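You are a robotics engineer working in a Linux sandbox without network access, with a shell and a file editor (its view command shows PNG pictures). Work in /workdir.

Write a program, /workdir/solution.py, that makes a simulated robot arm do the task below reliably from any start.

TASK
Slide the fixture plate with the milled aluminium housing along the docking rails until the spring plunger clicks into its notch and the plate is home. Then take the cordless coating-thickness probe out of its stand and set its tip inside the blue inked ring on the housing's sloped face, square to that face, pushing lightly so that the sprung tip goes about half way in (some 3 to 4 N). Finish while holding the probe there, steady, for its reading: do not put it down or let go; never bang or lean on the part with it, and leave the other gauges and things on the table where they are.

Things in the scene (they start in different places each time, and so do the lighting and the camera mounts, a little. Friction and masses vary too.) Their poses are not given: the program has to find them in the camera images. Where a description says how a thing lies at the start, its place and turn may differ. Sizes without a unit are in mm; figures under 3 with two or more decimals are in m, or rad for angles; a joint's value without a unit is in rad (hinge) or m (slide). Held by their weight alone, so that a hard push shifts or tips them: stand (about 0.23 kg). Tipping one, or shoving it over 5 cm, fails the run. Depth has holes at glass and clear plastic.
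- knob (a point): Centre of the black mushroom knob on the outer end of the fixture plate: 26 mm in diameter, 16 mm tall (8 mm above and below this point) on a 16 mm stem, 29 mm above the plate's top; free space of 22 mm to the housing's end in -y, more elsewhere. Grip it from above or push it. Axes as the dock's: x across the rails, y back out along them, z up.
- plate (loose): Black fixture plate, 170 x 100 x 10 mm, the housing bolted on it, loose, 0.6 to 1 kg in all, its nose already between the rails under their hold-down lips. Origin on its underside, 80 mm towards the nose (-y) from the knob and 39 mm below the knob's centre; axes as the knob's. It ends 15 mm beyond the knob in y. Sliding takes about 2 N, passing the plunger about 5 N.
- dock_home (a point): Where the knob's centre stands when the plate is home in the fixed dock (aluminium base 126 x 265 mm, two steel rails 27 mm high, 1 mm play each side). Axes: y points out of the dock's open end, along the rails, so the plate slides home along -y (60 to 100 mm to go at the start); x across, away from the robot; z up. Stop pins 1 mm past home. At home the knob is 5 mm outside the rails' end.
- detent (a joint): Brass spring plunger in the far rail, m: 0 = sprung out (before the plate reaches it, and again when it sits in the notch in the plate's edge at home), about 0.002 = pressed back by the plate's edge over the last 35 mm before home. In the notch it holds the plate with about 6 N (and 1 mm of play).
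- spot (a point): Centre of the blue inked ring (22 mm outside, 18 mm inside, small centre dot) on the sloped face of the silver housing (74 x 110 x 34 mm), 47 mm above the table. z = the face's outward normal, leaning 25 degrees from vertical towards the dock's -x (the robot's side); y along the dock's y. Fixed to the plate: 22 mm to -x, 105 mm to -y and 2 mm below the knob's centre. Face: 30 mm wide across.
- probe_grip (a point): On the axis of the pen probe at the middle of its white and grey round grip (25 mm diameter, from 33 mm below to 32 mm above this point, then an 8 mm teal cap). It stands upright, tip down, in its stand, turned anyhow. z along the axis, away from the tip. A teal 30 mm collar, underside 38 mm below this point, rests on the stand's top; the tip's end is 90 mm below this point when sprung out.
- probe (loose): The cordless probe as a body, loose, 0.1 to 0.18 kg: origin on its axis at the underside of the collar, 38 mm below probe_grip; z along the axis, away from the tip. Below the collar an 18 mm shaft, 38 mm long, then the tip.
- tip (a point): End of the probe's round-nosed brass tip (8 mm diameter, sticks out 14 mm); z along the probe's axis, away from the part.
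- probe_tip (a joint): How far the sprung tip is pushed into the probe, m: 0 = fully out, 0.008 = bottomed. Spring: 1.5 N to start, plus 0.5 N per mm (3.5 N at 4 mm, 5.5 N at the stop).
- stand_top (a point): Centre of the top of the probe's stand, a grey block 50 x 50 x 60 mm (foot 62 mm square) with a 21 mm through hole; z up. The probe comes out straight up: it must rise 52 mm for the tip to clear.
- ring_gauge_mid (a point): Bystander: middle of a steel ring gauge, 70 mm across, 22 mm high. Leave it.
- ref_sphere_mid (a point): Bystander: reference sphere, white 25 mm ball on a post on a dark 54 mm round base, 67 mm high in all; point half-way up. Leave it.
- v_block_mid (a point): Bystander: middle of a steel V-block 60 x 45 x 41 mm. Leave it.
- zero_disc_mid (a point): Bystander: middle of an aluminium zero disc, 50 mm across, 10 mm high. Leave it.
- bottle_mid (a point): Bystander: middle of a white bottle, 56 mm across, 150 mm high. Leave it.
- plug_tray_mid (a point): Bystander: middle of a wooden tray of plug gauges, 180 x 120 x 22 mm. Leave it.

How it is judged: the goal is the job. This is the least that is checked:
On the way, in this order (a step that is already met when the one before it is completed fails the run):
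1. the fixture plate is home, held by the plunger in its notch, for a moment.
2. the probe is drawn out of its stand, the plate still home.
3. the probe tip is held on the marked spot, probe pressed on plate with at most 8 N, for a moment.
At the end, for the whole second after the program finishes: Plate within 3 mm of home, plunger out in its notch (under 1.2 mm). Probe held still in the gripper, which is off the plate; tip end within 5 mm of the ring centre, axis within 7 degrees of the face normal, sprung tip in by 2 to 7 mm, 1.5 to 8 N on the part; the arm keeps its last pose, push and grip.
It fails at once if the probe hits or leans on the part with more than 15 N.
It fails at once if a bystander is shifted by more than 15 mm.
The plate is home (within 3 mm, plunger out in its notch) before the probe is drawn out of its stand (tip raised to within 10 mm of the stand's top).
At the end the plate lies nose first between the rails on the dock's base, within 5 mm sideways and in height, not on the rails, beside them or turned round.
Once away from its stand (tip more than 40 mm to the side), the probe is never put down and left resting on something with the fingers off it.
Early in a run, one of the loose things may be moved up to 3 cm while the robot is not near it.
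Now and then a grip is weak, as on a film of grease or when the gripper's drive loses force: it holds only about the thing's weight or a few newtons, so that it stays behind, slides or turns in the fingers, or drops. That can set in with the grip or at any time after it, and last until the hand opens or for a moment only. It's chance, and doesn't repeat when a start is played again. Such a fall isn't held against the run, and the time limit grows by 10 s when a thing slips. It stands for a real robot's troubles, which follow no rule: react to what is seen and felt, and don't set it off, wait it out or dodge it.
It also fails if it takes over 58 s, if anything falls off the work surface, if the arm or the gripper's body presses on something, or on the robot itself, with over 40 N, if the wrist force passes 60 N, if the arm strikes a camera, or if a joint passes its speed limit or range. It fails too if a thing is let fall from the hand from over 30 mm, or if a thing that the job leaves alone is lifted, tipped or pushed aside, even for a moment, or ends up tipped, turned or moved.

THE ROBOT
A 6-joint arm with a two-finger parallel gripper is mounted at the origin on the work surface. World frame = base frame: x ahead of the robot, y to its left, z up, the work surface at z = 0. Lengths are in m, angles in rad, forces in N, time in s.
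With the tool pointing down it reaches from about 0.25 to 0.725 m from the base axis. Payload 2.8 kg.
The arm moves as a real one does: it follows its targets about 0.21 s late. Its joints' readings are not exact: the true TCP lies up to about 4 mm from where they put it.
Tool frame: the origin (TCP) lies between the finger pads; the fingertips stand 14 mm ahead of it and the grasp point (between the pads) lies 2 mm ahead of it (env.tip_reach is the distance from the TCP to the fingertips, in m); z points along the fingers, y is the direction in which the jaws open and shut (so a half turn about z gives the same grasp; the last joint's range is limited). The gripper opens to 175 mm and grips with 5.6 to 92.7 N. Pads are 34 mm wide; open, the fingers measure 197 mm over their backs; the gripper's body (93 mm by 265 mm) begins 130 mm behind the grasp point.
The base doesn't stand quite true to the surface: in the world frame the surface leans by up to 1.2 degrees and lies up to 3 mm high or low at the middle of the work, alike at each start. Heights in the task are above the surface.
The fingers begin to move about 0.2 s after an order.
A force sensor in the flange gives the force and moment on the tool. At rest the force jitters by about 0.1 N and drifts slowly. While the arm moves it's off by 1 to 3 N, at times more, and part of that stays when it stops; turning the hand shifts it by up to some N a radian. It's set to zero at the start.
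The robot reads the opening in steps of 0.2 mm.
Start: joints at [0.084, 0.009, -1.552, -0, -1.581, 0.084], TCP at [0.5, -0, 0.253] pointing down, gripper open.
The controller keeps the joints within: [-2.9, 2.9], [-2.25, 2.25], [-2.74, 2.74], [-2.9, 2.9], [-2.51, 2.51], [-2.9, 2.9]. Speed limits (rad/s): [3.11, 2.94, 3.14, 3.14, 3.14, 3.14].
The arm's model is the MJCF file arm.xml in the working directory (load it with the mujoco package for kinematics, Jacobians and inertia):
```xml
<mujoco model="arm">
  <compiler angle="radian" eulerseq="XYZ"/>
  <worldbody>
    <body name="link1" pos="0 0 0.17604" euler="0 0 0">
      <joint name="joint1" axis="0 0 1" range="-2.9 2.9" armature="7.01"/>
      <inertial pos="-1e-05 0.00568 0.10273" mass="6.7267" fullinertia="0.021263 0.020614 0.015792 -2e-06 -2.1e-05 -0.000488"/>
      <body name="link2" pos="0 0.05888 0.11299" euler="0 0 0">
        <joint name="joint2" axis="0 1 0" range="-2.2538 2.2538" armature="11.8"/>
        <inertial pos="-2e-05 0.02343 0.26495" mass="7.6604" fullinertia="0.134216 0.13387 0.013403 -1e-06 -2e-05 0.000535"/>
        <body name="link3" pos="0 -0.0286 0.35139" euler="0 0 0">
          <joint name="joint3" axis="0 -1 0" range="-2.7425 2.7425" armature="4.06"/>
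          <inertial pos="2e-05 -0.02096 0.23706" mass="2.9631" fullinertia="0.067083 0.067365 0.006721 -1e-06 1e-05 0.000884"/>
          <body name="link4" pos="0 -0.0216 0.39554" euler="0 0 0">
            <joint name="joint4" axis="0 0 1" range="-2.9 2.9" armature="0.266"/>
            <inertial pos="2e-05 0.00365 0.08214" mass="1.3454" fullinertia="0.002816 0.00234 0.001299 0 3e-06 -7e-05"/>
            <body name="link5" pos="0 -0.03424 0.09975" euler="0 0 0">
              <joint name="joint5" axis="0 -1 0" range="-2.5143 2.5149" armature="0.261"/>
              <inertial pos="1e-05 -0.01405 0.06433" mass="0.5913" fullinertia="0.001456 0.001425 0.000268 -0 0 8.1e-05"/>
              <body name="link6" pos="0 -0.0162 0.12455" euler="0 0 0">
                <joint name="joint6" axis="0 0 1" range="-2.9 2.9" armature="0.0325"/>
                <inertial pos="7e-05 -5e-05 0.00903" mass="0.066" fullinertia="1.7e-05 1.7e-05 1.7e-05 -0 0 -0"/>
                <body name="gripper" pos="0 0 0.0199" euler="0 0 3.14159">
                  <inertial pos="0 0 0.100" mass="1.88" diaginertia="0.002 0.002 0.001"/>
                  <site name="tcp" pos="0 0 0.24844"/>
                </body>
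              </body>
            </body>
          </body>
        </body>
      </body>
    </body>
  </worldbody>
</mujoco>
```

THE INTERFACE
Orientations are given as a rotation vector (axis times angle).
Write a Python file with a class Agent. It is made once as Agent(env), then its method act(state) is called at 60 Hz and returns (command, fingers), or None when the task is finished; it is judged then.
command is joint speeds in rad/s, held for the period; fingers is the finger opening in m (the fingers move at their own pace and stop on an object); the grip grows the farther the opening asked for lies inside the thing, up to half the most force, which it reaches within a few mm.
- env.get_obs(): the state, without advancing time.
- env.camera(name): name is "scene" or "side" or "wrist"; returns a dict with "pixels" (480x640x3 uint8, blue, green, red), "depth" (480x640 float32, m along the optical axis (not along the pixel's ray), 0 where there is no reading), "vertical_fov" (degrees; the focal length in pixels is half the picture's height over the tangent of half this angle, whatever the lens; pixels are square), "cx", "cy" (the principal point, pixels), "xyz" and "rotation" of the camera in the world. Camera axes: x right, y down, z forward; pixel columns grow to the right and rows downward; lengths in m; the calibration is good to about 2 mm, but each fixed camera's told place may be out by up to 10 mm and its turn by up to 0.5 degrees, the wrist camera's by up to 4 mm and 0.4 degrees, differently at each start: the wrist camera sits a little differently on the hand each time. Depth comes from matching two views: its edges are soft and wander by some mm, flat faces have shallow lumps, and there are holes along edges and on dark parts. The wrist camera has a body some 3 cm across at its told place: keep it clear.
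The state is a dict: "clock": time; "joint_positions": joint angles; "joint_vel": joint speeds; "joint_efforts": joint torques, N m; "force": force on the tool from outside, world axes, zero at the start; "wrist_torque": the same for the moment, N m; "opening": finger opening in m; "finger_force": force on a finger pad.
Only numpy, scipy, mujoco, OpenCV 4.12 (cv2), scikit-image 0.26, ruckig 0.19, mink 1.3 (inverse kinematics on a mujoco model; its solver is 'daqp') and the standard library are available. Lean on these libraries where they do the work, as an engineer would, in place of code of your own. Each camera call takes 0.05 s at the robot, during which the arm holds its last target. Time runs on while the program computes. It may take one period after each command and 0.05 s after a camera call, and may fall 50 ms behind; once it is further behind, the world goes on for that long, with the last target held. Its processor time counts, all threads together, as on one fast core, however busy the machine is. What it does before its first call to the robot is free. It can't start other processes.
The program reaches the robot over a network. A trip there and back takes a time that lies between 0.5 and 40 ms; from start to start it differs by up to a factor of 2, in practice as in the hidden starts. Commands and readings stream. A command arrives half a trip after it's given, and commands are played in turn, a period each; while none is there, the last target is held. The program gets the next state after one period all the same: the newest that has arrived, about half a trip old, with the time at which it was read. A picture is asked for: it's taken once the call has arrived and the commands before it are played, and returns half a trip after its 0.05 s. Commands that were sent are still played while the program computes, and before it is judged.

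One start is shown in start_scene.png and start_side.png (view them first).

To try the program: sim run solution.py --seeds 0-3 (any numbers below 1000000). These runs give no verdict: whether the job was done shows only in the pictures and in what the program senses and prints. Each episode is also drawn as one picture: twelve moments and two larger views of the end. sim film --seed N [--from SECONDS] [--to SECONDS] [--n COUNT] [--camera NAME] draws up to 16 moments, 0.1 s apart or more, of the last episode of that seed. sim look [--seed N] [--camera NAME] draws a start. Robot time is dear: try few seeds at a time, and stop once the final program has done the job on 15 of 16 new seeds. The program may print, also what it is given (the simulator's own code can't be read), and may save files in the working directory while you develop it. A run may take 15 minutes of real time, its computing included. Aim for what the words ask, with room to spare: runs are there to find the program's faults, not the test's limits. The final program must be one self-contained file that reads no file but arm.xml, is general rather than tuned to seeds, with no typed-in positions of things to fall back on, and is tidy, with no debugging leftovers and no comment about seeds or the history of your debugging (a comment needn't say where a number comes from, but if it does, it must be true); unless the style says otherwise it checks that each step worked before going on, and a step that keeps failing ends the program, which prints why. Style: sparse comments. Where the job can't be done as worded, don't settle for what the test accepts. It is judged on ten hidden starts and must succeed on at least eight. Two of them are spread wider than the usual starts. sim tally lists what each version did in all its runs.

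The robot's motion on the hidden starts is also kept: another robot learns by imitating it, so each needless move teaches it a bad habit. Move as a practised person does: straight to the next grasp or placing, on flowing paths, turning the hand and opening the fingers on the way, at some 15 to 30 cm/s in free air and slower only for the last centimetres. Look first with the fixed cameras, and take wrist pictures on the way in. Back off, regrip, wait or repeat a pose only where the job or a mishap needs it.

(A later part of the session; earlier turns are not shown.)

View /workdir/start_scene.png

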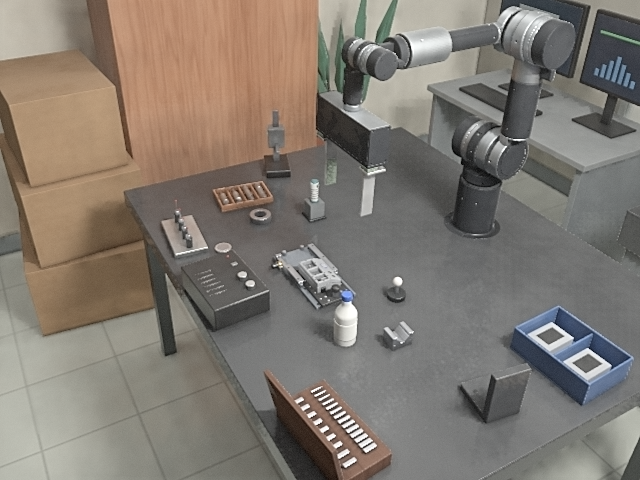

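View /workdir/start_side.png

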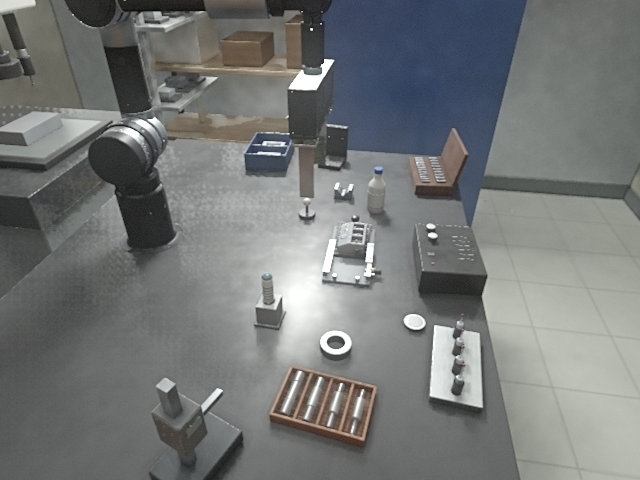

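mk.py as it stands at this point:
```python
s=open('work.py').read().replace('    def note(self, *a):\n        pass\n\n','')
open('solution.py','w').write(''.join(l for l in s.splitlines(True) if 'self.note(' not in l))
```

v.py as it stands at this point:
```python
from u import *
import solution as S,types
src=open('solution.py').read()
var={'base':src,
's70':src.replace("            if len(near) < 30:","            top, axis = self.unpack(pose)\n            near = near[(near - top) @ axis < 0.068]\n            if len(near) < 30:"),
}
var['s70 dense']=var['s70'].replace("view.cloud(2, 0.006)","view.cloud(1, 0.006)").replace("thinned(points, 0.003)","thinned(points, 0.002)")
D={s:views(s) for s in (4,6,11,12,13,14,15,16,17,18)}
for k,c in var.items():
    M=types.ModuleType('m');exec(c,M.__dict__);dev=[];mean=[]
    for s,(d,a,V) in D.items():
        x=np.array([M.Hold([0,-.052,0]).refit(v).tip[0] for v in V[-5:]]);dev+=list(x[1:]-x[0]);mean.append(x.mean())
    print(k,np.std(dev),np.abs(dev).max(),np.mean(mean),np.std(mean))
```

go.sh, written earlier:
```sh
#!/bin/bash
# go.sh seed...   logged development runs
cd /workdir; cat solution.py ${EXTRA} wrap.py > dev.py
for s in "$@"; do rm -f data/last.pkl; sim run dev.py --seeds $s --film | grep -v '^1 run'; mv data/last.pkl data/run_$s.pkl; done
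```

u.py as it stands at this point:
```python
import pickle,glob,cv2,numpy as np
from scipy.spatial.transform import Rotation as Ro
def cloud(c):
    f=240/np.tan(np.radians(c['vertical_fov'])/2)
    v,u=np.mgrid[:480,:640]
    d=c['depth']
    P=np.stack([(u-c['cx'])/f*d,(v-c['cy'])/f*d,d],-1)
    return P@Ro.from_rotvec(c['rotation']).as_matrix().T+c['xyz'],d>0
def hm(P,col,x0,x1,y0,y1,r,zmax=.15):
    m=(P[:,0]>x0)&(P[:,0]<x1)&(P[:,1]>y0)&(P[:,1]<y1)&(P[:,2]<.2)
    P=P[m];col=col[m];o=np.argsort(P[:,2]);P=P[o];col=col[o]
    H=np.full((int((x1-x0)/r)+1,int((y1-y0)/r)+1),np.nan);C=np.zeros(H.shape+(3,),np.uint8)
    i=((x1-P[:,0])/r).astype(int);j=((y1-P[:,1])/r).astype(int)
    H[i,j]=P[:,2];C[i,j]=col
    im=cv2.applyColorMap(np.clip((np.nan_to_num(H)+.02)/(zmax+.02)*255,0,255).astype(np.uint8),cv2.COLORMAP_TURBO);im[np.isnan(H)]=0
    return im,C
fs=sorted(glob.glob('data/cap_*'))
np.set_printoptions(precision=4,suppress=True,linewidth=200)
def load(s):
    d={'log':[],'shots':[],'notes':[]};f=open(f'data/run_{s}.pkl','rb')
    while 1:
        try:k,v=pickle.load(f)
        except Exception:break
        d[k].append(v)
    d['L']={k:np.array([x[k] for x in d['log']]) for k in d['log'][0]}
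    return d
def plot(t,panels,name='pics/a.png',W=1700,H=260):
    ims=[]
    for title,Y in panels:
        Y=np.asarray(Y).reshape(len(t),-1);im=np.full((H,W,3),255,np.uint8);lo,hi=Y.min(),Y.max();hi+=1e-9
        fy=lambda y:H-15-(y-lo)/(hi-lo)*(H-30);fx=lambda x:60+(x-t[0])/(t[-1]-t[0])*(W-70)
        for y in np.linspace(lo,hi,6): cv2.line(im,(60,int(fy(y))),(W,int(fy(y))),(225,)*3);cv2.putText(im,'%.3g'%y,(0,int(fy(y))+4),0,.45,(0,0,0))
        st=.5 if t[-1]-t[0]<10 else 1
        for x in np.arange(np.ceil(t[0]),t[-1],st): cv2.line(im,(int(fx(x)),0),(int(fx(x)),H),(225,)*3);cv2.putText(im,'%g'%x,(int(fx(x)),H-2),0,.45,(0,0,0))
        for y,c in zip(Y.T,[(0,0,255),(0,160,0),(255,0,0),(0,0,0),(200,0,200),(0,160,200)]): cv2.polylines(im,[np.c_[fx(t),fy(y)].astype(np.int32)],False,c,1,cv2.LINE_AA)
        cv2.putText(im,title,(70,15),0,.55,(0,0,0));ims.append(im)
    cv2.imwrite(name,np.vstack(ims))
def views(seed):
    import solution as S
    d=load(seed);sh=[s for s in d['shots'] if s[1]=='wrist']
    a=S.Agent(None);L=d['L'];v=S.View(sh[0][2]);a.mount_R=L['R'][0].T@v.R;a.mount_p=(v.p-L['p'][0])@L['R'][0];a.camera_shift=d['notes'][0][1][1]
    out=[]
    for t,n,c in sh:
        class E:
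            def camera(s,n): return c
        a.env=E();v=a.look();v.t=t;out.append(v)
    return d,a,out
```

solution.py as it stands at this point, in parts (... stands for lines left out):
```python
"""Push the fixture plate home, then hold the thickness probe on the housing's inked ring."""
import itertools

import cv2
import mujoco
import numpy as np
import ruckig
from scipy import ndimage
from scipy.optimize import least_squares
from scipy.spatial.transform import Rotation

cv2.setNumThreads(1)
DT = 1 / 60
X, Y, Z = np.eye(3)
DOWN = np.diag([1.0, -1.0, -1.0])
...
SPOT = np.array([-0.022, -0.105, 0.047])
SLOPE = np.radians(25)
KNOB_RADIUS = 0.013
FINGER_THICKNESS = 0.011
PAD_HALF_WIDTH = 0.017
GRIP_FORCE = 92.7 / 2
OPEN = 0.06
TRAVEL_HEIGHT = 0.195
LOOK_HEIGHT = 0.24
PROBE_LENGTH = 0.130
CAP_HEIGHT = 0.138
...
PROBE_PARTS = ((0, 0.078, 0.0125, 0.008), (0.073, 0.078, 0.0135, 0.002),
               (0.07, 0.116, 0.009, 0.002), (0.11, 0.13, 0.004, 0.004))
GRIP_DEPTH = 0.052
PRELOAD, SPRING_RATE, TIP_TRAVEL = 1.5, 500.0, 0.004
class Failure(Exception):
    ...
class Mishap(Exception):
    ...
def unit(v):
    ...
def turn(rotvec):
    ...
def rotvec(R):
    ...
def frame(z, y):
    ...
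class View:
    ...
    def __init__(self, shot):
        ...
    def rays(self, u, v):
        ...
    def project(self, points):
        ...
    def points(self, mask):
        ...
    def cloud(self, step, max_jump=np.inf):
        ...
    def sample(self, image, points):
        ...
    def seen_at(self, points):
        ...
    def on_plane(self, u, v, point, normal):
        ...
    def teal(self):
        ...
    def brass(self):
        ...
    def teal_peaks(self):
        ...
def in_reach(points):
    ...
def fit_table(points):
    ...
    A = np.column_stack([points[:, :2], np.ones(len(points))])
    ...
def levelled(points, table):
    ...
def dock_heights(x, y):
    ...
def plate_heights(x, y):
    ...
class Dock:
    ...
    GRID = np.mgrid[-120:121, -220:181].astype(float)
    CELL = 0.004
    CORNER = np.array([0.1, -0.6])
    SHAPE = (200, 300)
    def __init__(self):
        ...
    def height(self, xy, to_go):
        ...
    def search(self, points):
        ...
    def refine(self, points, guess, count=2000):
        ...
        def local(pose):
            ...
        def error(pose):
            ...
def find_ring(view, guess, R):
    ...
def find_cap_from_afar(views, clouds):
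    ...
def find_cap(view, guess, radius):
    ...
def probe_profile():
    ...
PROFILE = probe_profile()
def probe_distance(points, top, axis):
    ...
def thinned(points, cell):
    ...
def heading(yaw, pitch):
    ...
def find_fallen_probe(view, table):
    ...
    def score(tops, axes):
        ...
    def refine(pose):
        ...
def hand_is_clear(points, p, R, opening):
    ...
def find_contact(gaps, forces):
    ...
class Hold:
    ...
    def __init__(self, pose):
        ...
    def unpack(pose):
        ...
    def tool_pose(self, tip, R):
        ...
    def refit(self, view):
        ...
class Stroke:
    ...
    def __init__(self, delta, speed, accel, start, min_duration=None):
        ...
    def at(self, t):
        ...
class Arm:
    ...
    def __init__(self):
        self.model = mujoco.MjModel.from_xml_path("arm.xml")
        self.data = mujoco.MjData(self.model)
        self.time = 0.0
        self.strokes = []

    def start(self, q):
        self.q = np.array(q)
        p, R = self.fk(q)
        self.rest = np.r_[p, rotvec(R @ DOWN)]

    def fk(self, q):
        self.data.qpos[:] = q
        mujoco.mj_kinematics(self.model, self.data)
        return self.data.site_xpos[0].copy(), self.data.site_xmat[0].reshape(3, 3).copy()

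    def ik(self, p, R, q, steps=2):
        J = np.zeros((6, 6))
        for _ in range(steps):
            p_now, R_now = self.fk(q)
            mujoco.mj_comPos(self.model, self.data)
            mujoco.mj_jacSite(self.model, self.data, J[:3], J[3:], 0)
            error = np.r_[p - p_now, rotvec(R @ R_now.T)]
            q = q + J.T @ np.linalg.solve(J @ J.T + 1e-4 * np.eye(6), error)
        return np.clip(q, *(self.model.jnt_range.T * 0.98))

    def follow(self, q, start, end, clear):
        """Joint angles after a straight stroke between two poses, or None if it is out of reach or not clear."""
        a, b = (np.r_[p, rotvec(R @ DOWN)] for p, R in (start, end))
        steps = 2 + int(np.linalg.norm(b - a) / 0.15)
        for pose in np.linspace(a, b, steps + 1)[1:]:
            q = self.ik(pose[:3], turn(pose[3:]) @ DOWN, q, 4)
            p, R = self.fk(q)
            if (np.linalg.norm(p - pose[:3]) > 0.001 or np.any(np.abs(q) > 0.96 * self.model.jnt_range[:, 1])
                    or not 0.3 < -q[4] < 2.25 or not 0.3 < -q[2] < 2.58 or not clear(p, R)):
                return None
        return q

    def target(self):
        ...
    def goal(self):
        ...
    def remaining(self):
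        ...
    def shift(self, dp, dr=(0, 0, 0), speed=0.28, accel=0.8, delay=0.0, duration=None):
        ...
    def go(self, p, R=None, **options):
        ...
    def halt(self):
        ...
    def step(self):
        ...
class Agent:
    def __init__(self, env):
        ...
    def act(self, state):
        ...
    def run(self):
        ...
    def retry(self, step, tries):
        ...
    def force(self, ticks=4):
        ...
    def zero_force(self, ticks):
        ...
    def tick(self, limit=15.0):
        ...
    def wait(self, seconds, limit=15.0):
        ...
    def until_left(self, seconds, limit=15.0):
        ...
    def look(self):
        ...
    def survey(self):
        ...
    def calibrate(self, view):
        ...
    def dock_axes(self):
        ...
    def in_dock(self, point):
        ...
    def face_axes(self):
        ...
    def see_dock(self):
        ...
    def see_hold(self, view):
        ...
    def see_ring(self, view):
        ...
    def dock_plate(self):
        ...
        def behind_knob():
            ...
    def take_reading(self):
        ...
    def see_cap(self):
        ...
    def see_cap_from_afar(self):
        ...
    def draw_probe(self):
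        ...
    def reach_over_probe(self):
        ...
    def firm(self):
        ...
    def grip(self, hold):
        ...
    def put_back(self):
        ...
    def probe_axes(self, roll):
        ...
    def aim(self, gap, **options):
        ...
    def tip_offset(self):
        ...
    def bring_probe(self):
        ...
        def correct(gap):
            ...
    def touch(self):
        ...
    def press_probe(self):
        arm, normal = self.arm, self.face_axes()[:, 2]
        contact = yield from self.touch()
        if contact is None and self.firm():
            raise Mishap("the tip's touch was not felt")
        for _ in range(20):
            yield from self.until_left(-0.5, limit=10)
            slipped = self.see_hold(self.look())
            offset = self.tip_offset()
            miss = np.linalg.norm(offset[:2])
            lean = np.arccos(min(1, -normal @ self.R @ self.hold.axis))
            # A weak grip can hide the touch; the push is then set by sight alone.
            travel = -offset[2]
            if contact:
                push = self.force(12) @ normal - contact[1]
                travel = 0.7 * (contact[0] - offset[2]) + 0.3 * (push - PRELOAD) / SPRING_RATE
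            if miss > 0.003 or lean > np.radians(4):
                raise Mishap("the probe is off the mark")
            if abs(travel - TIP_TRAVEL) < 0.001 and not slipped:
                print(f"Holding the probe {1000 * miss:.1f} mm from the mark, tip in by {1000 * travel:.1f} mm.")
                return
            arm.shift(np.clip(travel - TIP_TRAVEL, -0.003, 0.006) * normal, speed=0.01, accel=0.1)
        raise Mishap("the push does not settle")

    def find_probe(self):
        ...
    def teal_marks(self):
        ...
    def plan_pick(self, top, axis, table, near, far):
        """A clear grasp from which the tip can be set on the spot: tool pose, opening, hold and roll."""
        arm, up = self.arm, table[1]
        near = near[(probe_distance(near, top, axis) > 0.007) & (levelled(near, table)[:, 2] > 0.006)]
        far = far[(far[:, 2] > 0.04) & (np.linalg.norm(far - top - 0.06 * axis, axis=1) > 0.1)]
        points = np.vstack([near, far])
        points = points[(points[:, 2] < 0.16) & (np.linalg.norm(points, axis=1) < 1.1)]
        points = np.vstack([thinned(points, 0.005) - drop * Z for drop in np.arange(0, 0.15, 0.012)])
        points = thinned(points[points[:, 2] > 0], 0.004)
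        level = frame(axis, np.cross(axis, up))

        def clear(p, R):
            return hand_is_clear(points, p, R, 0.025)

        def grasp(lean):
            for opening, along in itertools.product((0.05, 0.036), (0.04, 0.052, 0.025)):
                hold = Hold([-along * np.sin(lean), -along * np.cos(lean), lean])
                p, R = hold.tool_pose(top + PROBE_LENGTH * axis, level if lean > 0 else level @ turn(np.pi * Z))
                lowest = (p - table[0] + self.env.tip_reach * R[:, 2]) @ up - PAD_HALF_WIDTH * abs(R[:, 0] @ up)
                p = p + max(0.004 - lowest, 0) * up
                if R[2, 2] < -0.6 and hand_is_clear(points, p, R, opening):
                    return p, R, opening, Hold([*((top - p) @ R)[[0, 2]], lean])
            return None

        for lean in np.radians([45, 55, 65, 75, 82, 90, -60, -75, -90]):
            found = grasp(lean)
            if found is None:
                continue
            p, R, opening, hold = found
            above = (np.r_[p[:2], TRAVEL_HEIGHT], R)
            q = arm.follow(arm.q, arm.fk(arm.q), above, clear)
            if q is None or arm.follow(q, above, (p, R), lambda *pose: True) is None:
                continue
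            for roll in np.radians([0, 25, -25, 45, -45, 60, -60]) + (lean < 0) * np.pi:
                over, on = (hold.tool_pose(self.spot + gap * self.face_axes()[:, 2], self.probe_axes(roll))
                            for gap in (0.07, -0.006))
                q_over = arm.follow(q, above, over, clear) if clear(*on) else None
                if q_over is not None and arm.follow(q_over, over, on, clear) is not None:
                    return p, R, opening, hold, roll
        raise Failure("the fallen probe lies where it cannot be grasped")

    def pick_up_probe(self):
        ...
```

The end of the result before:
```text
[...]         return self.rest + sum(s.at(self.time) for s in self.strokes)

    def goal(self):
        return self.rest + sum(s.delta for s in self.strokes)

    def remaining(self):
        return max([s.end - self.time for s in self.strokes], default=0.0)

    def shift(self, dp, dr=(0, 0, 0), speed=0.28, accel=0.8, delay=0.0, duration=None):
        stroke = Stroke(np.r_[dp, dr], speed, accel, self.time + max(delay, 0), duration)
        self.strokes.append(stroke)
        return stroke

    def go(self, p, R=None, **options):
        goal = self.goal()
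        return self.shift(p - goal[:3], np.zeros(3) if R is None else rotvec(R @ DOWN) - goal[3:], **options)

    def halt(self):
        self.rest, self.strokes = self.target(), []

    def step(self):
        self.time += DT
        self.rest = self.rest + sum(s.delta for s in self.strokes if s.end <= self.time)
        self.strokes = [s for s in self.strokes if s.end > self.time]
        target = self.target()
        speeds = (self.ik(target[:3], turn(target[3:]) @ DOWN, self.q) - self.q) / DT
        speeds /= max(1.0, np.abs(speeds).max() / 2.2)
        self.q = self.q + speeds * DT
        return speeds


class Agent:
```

```bash
cd /workdir; python3 - <<'E'
s=open('work.py').read()
def sub(a,b):
    global s
    assert a in s,a
    s=s.replace(a,b)
i=s.index('    def fk(self');j=s.index('    def follow')
s=s[:i]+'''    def fk(self, q):
        self.configuration.update(q)
        pose = self.configuration.get_transform_frame_to_world("tcp", "site").as_matrix()
        return pose[:3, 3], pose[:3, :3]

    def ik(self, p, R, q, steps=2):
        self.configuration.update(q)
        self.task.set_target(mink.SE3.from_rotation_and_translation(mink.SO3.from_matrix(R), p))
        for _ in range(steps):
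            speeds = mink.solve_ik(self.configuration, [self.task], DT, "daqp", damping=1e-4, limits=self.limits)
            self.configuration.integrate_inplace(speeds, DT)
        return self.configuration.q

'''+s[j:]
sub("        self.data = mujoco.MjData(self.model)\n",'''        self.configuration = mink.Configuration(self.model)
        self.task = mink.FrameTask("tcp", "site", position_cost=1.0, orientation_cost=1.0)
        self.limits = [mink.ConfigurationLimit(self.model, min_distance_from_limits=0.05)]
''')
sub("import mujoco\n","import mink\nimport mujoco\n")
sub('''                travel = 0.7 * (contact[0] - offset[2]) + 0.3 * (push - PRELOAD) / SPRING_RATE
''','''                by_position, by_force = contact[0] - offset[2], (push - PRELOAD) / SPRING_RATE
                if self.firm() and abs(by_position - by_force) > 0.003:
                    raise Mishap("the push does not match the tip's travel")
                travel = 0.7 * by_position + 0.3 * by_force
''')
open('work.py','w').write(s)
E
python3 mk.py; cat > v.py <<'E'
from u import *
import solution as S,time
class E: tip_reach=.014
d,a,V=views(8);a.env=E();a.pose=[n[1][1] for n in d['notes'] if n[1][0]=='dock'][-1];a.table=(np.zeros(3),S.Z);a.spot=a.in_dock(S.SPOT)
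a.arm.start(d['L']['joint_positions'][0]);a.arm.go(np.array([.6,.3,.05]),S.turn([0,-.4,.2])@S.DOWN);t=time.time();e=0
for i in range(120): a.arm.step();e=max(e,np.linalg.norm(a.arm.fk(a.arm.q)[0]-a.arm.target()[:3]))
print((time.time()-t)/120,e)
for g in((-.2,0),(-.1,-.2)):
    row=[];T=0
    for yaw in range(0,360,30):
        ax=S.heading(np.radians(yaw),.04);top=np.r_[a.spot[:2]+g,.013]-.04*ax
        a.arm.start(d['L']['joint_positions'][0]);a.arm.q=a.arm.ik(np.r_[top[:2]-[.04,0],.24],a.dock_axes()@S.DOWN,a.arm.q,30)
        t=time.time()
        try: r=a.plan_pick(top,ax,a.table,np.array([[.9,0,.05]]),np.array([[.9,0,.05]]));row.append('%d/%d'%(round(np.degrees(r[3].pose[2])),round(np.degrees(r[4]))))
        except S.Failure: row.append('--')
        T=max(T,time.time()-t)
    print(g,*['%8s'%r for r in row],round(T,2))
E
OMP_NUM_THREADS=1 python3 v.py
F='grep -v -e dock -e printed -e survey -e stop.-*0 -e cap'
EXTRA=loose.py ./go.sh 19 | cut -c1-170 | $F | grep -v " hold \| ring "
echo 1.3 > delay.txt; EXTRA=drop.py ./go.sh 20 | cut -c1-170 | $F| grep -v " hold \| ring "
echo 0.6 > delay.txt; cp work.py keep.py; sed -i 's/\[45, 55, 65, 75, 82, 90, -60, -75, -90\]/[-60, -75, -90, 45, 55, 65, 75, 82, 90]/' work.py; EXTRA=drop.py ./go.sh 12 | cut -c1-170 | $F; mv keep.py work.py
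```

```text
0.0008799036343892416 3.856934669458836e-08
(-0.2, 0)    75/25     65/0     45/0     45/0     45/0    82/45  -90/225    75/25     45/0     45/0     65/0    82/45 0.72
(-0.1, -0.2)     45/0     45/0     45/0     45/0     55/0  -90/225  -90/225     45/0     45/0     45/0     45/0     55/0 0.74
seed 19: ran (26.82 s, 0.58 s of it while the program computed)
  peaks (forces smoothed over 0.04 s; joint_speed as a share of its limit): {'wrist_N': 9.41, 'joint_speed': 0.42}
    13.12 contact (np.float64(0.0027921783138449546), np.float64(0.12308648660009092))
    At 14.0 s: the probe is not seen in the hand.
    15.82 fallen (array([0.3907, 0.031 , 0.012 ]), array([ 0.9797, -0.1912,  0.0597]))
    16.18 fallen (array([0.3903, 0.0318, 0.012 ]), array([ 0.9776, -0.2023,  0.0586]))
    16.18 plan [0.4292 0.0238 0.0234] [ 0.3072 -0.0698 -0.9491] 0.05 [-0.0414 -0.0017  1.309 ] -0.4363
    17.86 fallen (array([0.3904, 0.0329, 0.0139]), array([ 0.9769, -0.2075,  0.0504]))
    24.62 contact (np.float64(-0.0002676091205089937), np.float64(0.22900530574760275))
    25.47 press [ 0.0006 -0.0001 -0.0043] 0.0621 0.0042 3.8187
    Holding the probe 0.6 mm from the mark, tip in by 4.2 mm.
seed 19 drawn, picture: /workdir/pics/film_38_19.png
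seed 20: ran (22.71 s, 0.25 s of it while the program computed)
  peaks (forces smoothed over 0.04 s; joint_speed as a share of its limit): {'wrist_N': 12.1, 'joint_speed': 0.66}
    At 9.9 s: the probe left the fingers.
    11.18 fallen (array([ 0.3122, -0.2102,  0.0174]), array([0.8773, 0.4792, 0.0264]))
    11.56 fallen (array([ 0.3124, -0.2097,  0.0168]), array([0.8807, 0.4726, 0.0316]))
    11.56 plan [ 0.3475 -0.1906  0.0306] [ 0.6459  0.3382 -0.6844] 0.05 [-0.0374 -0.0197  0.7854] 0.0
    13.74 fallen (array([ 0.3152, -0.2078,  0.015 ]), array([0.878 , 0.4779, 0.0274]))
    20.52 contact (np.float64(-0.0003324928544549585), np.float64(-0.48133514010903883))
    21.36 press [ 0.0007 -0.0002 -0.0043] 0.0675 0.0038 3.2343
    Holding the probe 0.7 mm from the mark, tip in by 3.8 mm.
seed 20 drawn, picture: /workdir/pics/film_39_20.png
seed 12: ran (27.55 s, 0.73 s of it while the program computed)
  peaks (forces smoothed over 0.04 s; joint_speed as a share of its limit): {'wrist_N': 9.72, 'joint_speed': 0.36}
    5.72 ring [ 0.0002 -0.0007 -0.0003]
    10.02 hold [-0.0005 -0.0499 -0.0063] [-0.0013 -0.      0.0801]
    At 11.2 s: the probe left the fingers.
    12.35 fallen None
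    13.97 fallen (array([ 0.3159, -0.0006,  0.0181]), array([ 0.5911, -0.8055,  0.0413]))
    14.39 fallen (array([0.3159, 0.0001, 0.0175]), array([ 0.5862, -0.8089,  0.0448]))
    14.39 plan [ 0.3392 -0.0323  0.0284] [ 0.1815 -0.2412 -0.9534] 0.05 [ 0.0413 -0.0017 -1.309 ] 2.3562
    17.96 fallen (array([0.3158, 0.0008, 0.017 ]), array([ 0.5799, -0.8133,  0.0467]))
    20.66 hold [ 0.0435 -0.0005 -1.3094] [-0.0821  0.      0.0331]
    22.24 hold [ 0.0435 -0.0006 -1.308 ] [-0.0821  0.      0.0332]
    23.32 hold [ 0.0434 -0.0005 -1.3098] [-0.0822  0.      0.033 ]
    23.68 hold [ 0.0436 -0.0006 -1.3086] [-0.0819  0.      0.0331]
    25.32 contact (np.float64(-0.002662997370271182), np.float64(0.28036207498390214))
    26.20 hold [ 0.0435 -0.0004 -1.3102] [-0.0821  0.      0.0331]
    26.20 press [ 0.0006 -0.0001 -0.0067] 0.0651 0.0042 3.7336
    Holding the probe 0.6 mm from the mark, tip in by 4.2 mm.
seed 12 drawn, picture: /workdir/pics/film_40_12.png
```

```bash
cd /workdir; python3 mk.py; grep -c note solution.py; grep -n "45, 55" solution.py; sim run solution.py --seeds 1001-1008 --film | grep -v "printed:"
```

```text
0
324:    along = np.array([4, 15, 25, 35, 45, 55, 65, 75, 85, 95, 105, 123]) / 1000
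987:        for lean in np.radians([45, 55, 65, 75, 82, 90, -60, -75, -90]):
seed 1001: ran (16.47 s, 0.68 s of it while the program computed)
  peaks (forces smoothed over 0.04 s; joint_speed as a share of its limit): {'wrist_N': 10.59, 'joint_speed': 0.25}
    Holding the probe 0.7 mm from the mark, tip in by 4.0 mm.
seed 1002: ran (16.82 s, 0.47 s of it while the program computed)
  peaks (forces smoothed over 0.04 s; joint_speed as a share of its limit): {'wrist_N': 12.11, 'joint_speed': 0.29}
    At 8.6 s: the grip gave way as the probe was drawn.
    Holding the probe 0.9 mm from the mark, tip in by 3.7 mm.
seed 1003: ran (17.21 s, 0.38 s of it while the program computed)
  peaks (forces smoothed over 0.04 s; joint_speed as a share of its limit): {'wrist_N': 10.43, 'joint_speed': 0.21}
    Holding the probe 0.9 mm from the mark, tip in by 3.4 mm.
seed 1004: ran (16.01 s, 0.88 s of it while the program computed)
  peaks (forces smoothed over 0.04 s; joint_speed as a share of its limit): {'wrist_N': 9.36, 'joint_speed': 0.22}
    Holding the probe 0.9 mm from the mark, tip in by 3.7 mm.
seed 1005: ran (16.86 s, 0.33 s of it while the program computed)
  peaks (forces smoothed over 0.04 s; joint_speed as a share of its limit): {'wrist_N': 10.98, 'joint_speed': 0.27}
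    Holding the probe 0.8 mm from the mark, tip in by 3.9 mm.
seed 1006: ran (16.56 s, 0.33 s of it while the program computed)
  peaks (forces smoothed over 0.04 s; joint_speed as a share of its limit): {'wrist_N': 9.9, 'joint_speed': 0.28}
    Holding the probe 1.0 mm from the mark, tip in by 3.8 mm.
seed 1007: ran (16.19 s, 0.44 s of it while the program computed)
  peaks (forces smoothed over 0.04 s; joint_speed as a share of its limit): {'wrist_N': 9.62, 'joint_speed': 0.28}
    Holding the probe 0.9 mm from the mark, tip in by 4.0 mm.
seed 1008: ran (15.15 s, 0.42 s of it while the program computed)
  peaks (forces smoothed over 0.04 s; joint_speed as a share of its limit): {'wrist_N': 12.12, 'joint_speed': 0.19}
    Holding the probe 0.9 mm from the mark, tip in by 3.8 mm.
seed 1001 drawn, picture: /workdir/pics/film_48_1001.png
seed 1002 drawn, picture: /workdir/pics/film_48_1002.png
seed 1003 drawn, picture: /workdir/pics/film_48_1003.png
seed 1004 drawn, picture: /workdir/pics/film_48_1004.png
seed 1005 drawn, picture: /workdir/pics/film_48_1005.png
seed 1006 drawn, picture: /workdir/pics/film_48_1006.png
seed 1007 drawn, picture: /workdir/pics/film_48_1007.png
seed 1008 drawn, picture: /workdir/pics/film_48_1008.png
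8 run
```

```bash
cd /workdir; sim run solution.py --seeds 1009-1016 --film | grep -v "printed:\|drawn,"; python3 - <<'E'
import cv2,glob,numpy as np
ims=[]
for s in range(1001,1017):
    im=cv2.imread(glob.glob(f'pics/film_*_{s}.png')[0])[675:,:600][130:350,170:460]
    im=cv2.resize(im,None,fx=1.7,fy=1.7,interpolation=cv2.INTER_CUBIC);cv2.putText(im,str(s),(5,20),0,.7,(0,255,255),2);ims.append(im)
cv2.imwrite('pics/a.png',np.vstack([np.hstack(ims[i:i+4]) for i in range(0,16,4)]))
E
```

View /workdir/pics/a.png

```text
seed 1009: ran (14.96 s, 0.46 s of it while the program computed)
  peaks (forces smoothed over 0.04 s; joint_speed as a share of its limit): {'wrist_N': 10.5, 'joint_speed': 0.25}
    Holding the probe 1.0 mm from the mark, tip in by 3.8 mm.
seed 1010: ran (15.92 s, 0.67 s of it while the program computed)
  peaks (forces smoothed over 0.04 s; joint_speed as a share of its limit): {'wrist_N': 12.26, 'joint_speed': 0.27}
    Holding the probe 0.9 mm from the mark, tip in by 3.7 mm.
seed 1011: ran (16.2 s, 0.45 s of it while the program computed)
  peaks (forces smoothed over 0.04 s; joint_speed as a share of its limit): {'wrist_N': 9.25, 'joint_speed': 0.3}
    Holding the probe 0.9 mm from the mark, tip in by 3.8 mm.
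seed 1012: ran (17.55 s, 0.68 s of it while the program computed)
  peaks (forces smoothed over 0.04 s; joint_speed as a share of its limit): {'wrist_N': 12.89, 'joint_speed': 0.28}
    At 6.8 s: the probe is not where it was seen.
    Holding the probe 0.8 mm from the mark, tip in by 4.0 mm.
seed 1013: ran (14.8 s, 0.2 s of it while the program computed)
  peaks (forces smoothed over 0.04 s; joint_speed as a share of its limit): {'wrist_N': 9.61, 'joint_speed': 0.23}
    Holding the probe 0.6 mm from the mark, tip in by 3.7 mm.
seed 1014: ran (14.47 s, 0.2 s of it while the program computed)
  peaks (forces smoothed over 0.04 s; joint_speed as a share of its limit): {'wrist_N': 9.54, 'joint_speed': 0.26}
    Holding the probe 0.3 mm from the mark, tip in by 4.1 mm.
seed 1015: ran (14.51 s, 0.17 s of it while the program computed)
  peaks (forces smoothed over 0.04 s; joint_speed as a share of its limit): {'wrist_N': 10.08, 'joint_speed': 0.32}
    Holding the probe 0.9 mm from the mark, tip in by 3.8 mm.
seed 1016: ran (14.53 s, 0.28 s of it while the program computed)
  peaks (forces smoothed over 0.04 s; joint_speed as a share of its limit): {'wrist_N': 11.41, 'joint_speed': 0.31}
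    Holding the probe 0.7 mm from the mark, tip in by 3.7 mm.
8 run
```

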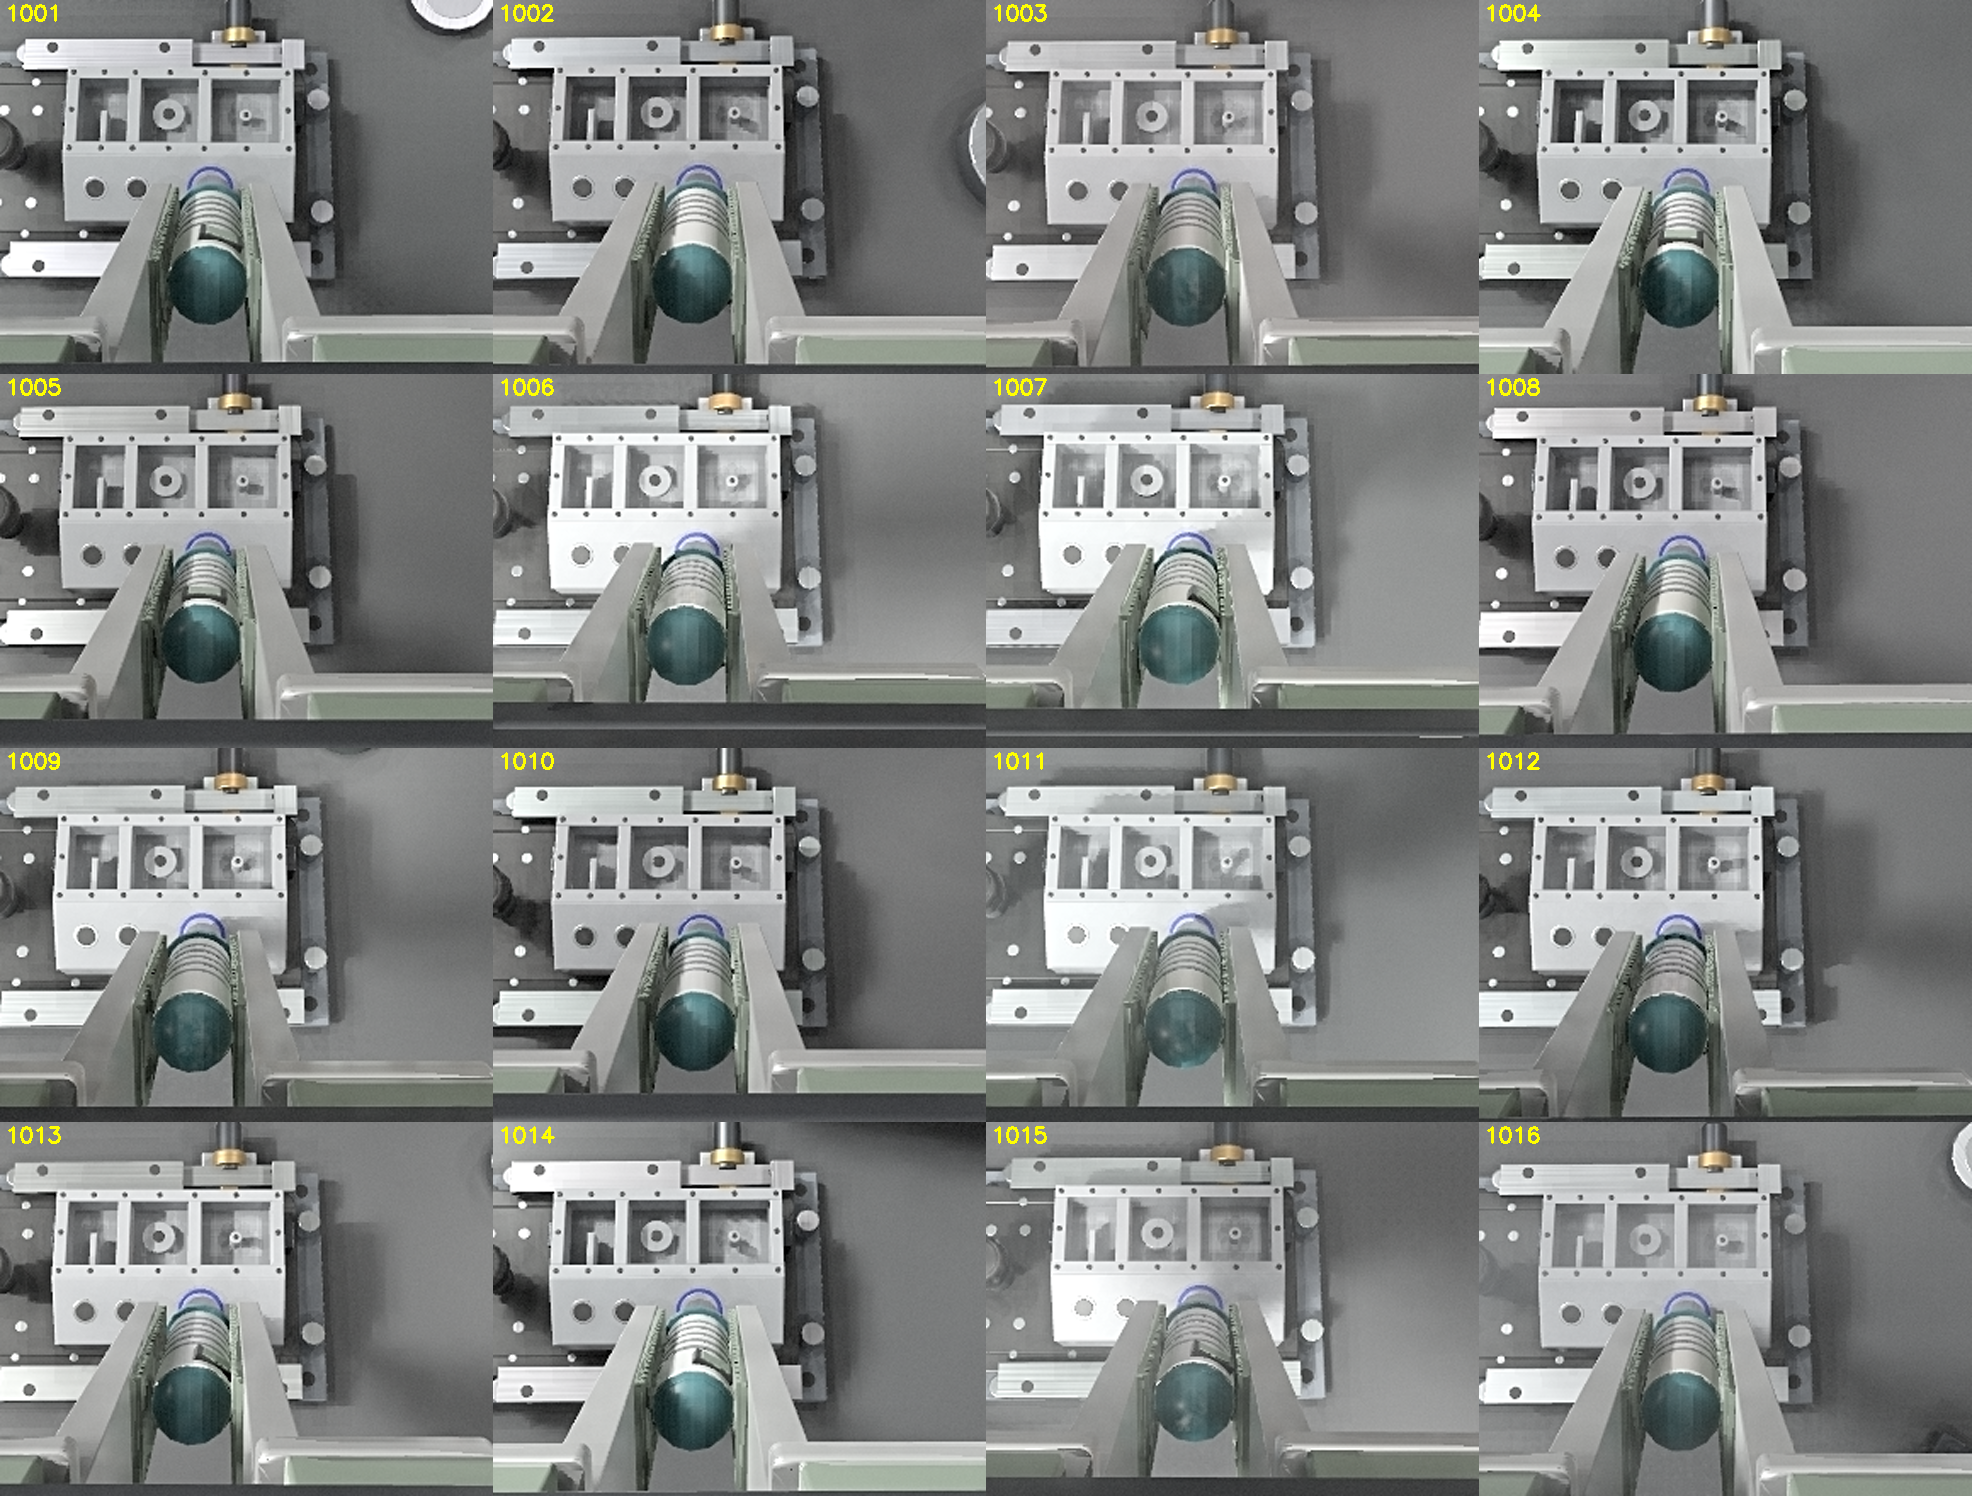

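```bash
cd /workdir; sim film --seed 1012 --from 0 --to 9 --n 16 --camera wrist; sim film --seed 1002 --from 7 --to 11 --n 12 --camera side; sim tally solution.py; ls -t pics | head -2
```

```text
picture: /workdir/pics/part_0_1012.png
picture: /workdir/pics/part_1_1002.png
versions 1-5: 16 runs
version 6, dev.py: 3 runs, on seeds 1-3; peak wrist force 10 N, highest fall 0 mm, largest shift of a thing to be left alone 0 mm
version 7, dev.py: 4 runs, on seeds 2,4-6; peak wrist force 10 N, highest fall 0 mm, largest shift of a thing to be left alone 0 mm
version 8, dev.py: 1 runs, on seeds 7; peak wrist force 10 N, highest fall 82 mm, largest shift of a thing to be left alone 0 mm
version 9, dev.py: 3 runs, on seeds 8-10; peak wrist force 12 N, highest fall 52 mm, largest shift of a thing to be left alone 0 mm
version 10, dev.py: 1 runs, on seeds 8; peak wrist force 13 N, highest fall 54 mm, largest shift of a thing to be left alone 0 mm
version 11, dev.py: 6 runs, on seeds 11-16; peak wrist force 12 N, highest fall 0 mm, largest shift of a thing to be left alone 0 mm
version 12, dev.py: 2 runs, on seeds 17-18; peak wrist force 13 N, highest fall 0 mm, largest shift of a thing to be left alone 0 mm
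version 13, dev.py: 1 runs, on seeds 19; peak wrist force 8 N, highest fall 32 mm, largest shift of a thing to be left alone 0 mm
version 14, dev.py: 1 runs, on seeds 19; peak wrist force 9 N, highest fall 24 mm, largest shift of a thing to be left alone 0 mm
version 15, dev.py: 1 runs, on seeds 20; peak wrist force 12 N, highest fall 71 mm, largest shift of a thing to be left alone 0 mm
version 16, dev.py: 1 runs, on seeds 12; peak wrist force 10 N, highest fall 96 mm, largest shift of a thing to be left alone 0 mm
version 17, solution.py as it stands: 16 runs, on seeds 1001-1016; peak wrist force 13 N, highest fall 0 mm, largest shift of a thing to be left alone 0 mm
part_1_1002.png
part_0_1012.png
```

View /workdir/pics/part_0_1012.png

View /workdir/pics/part_1_1002.png

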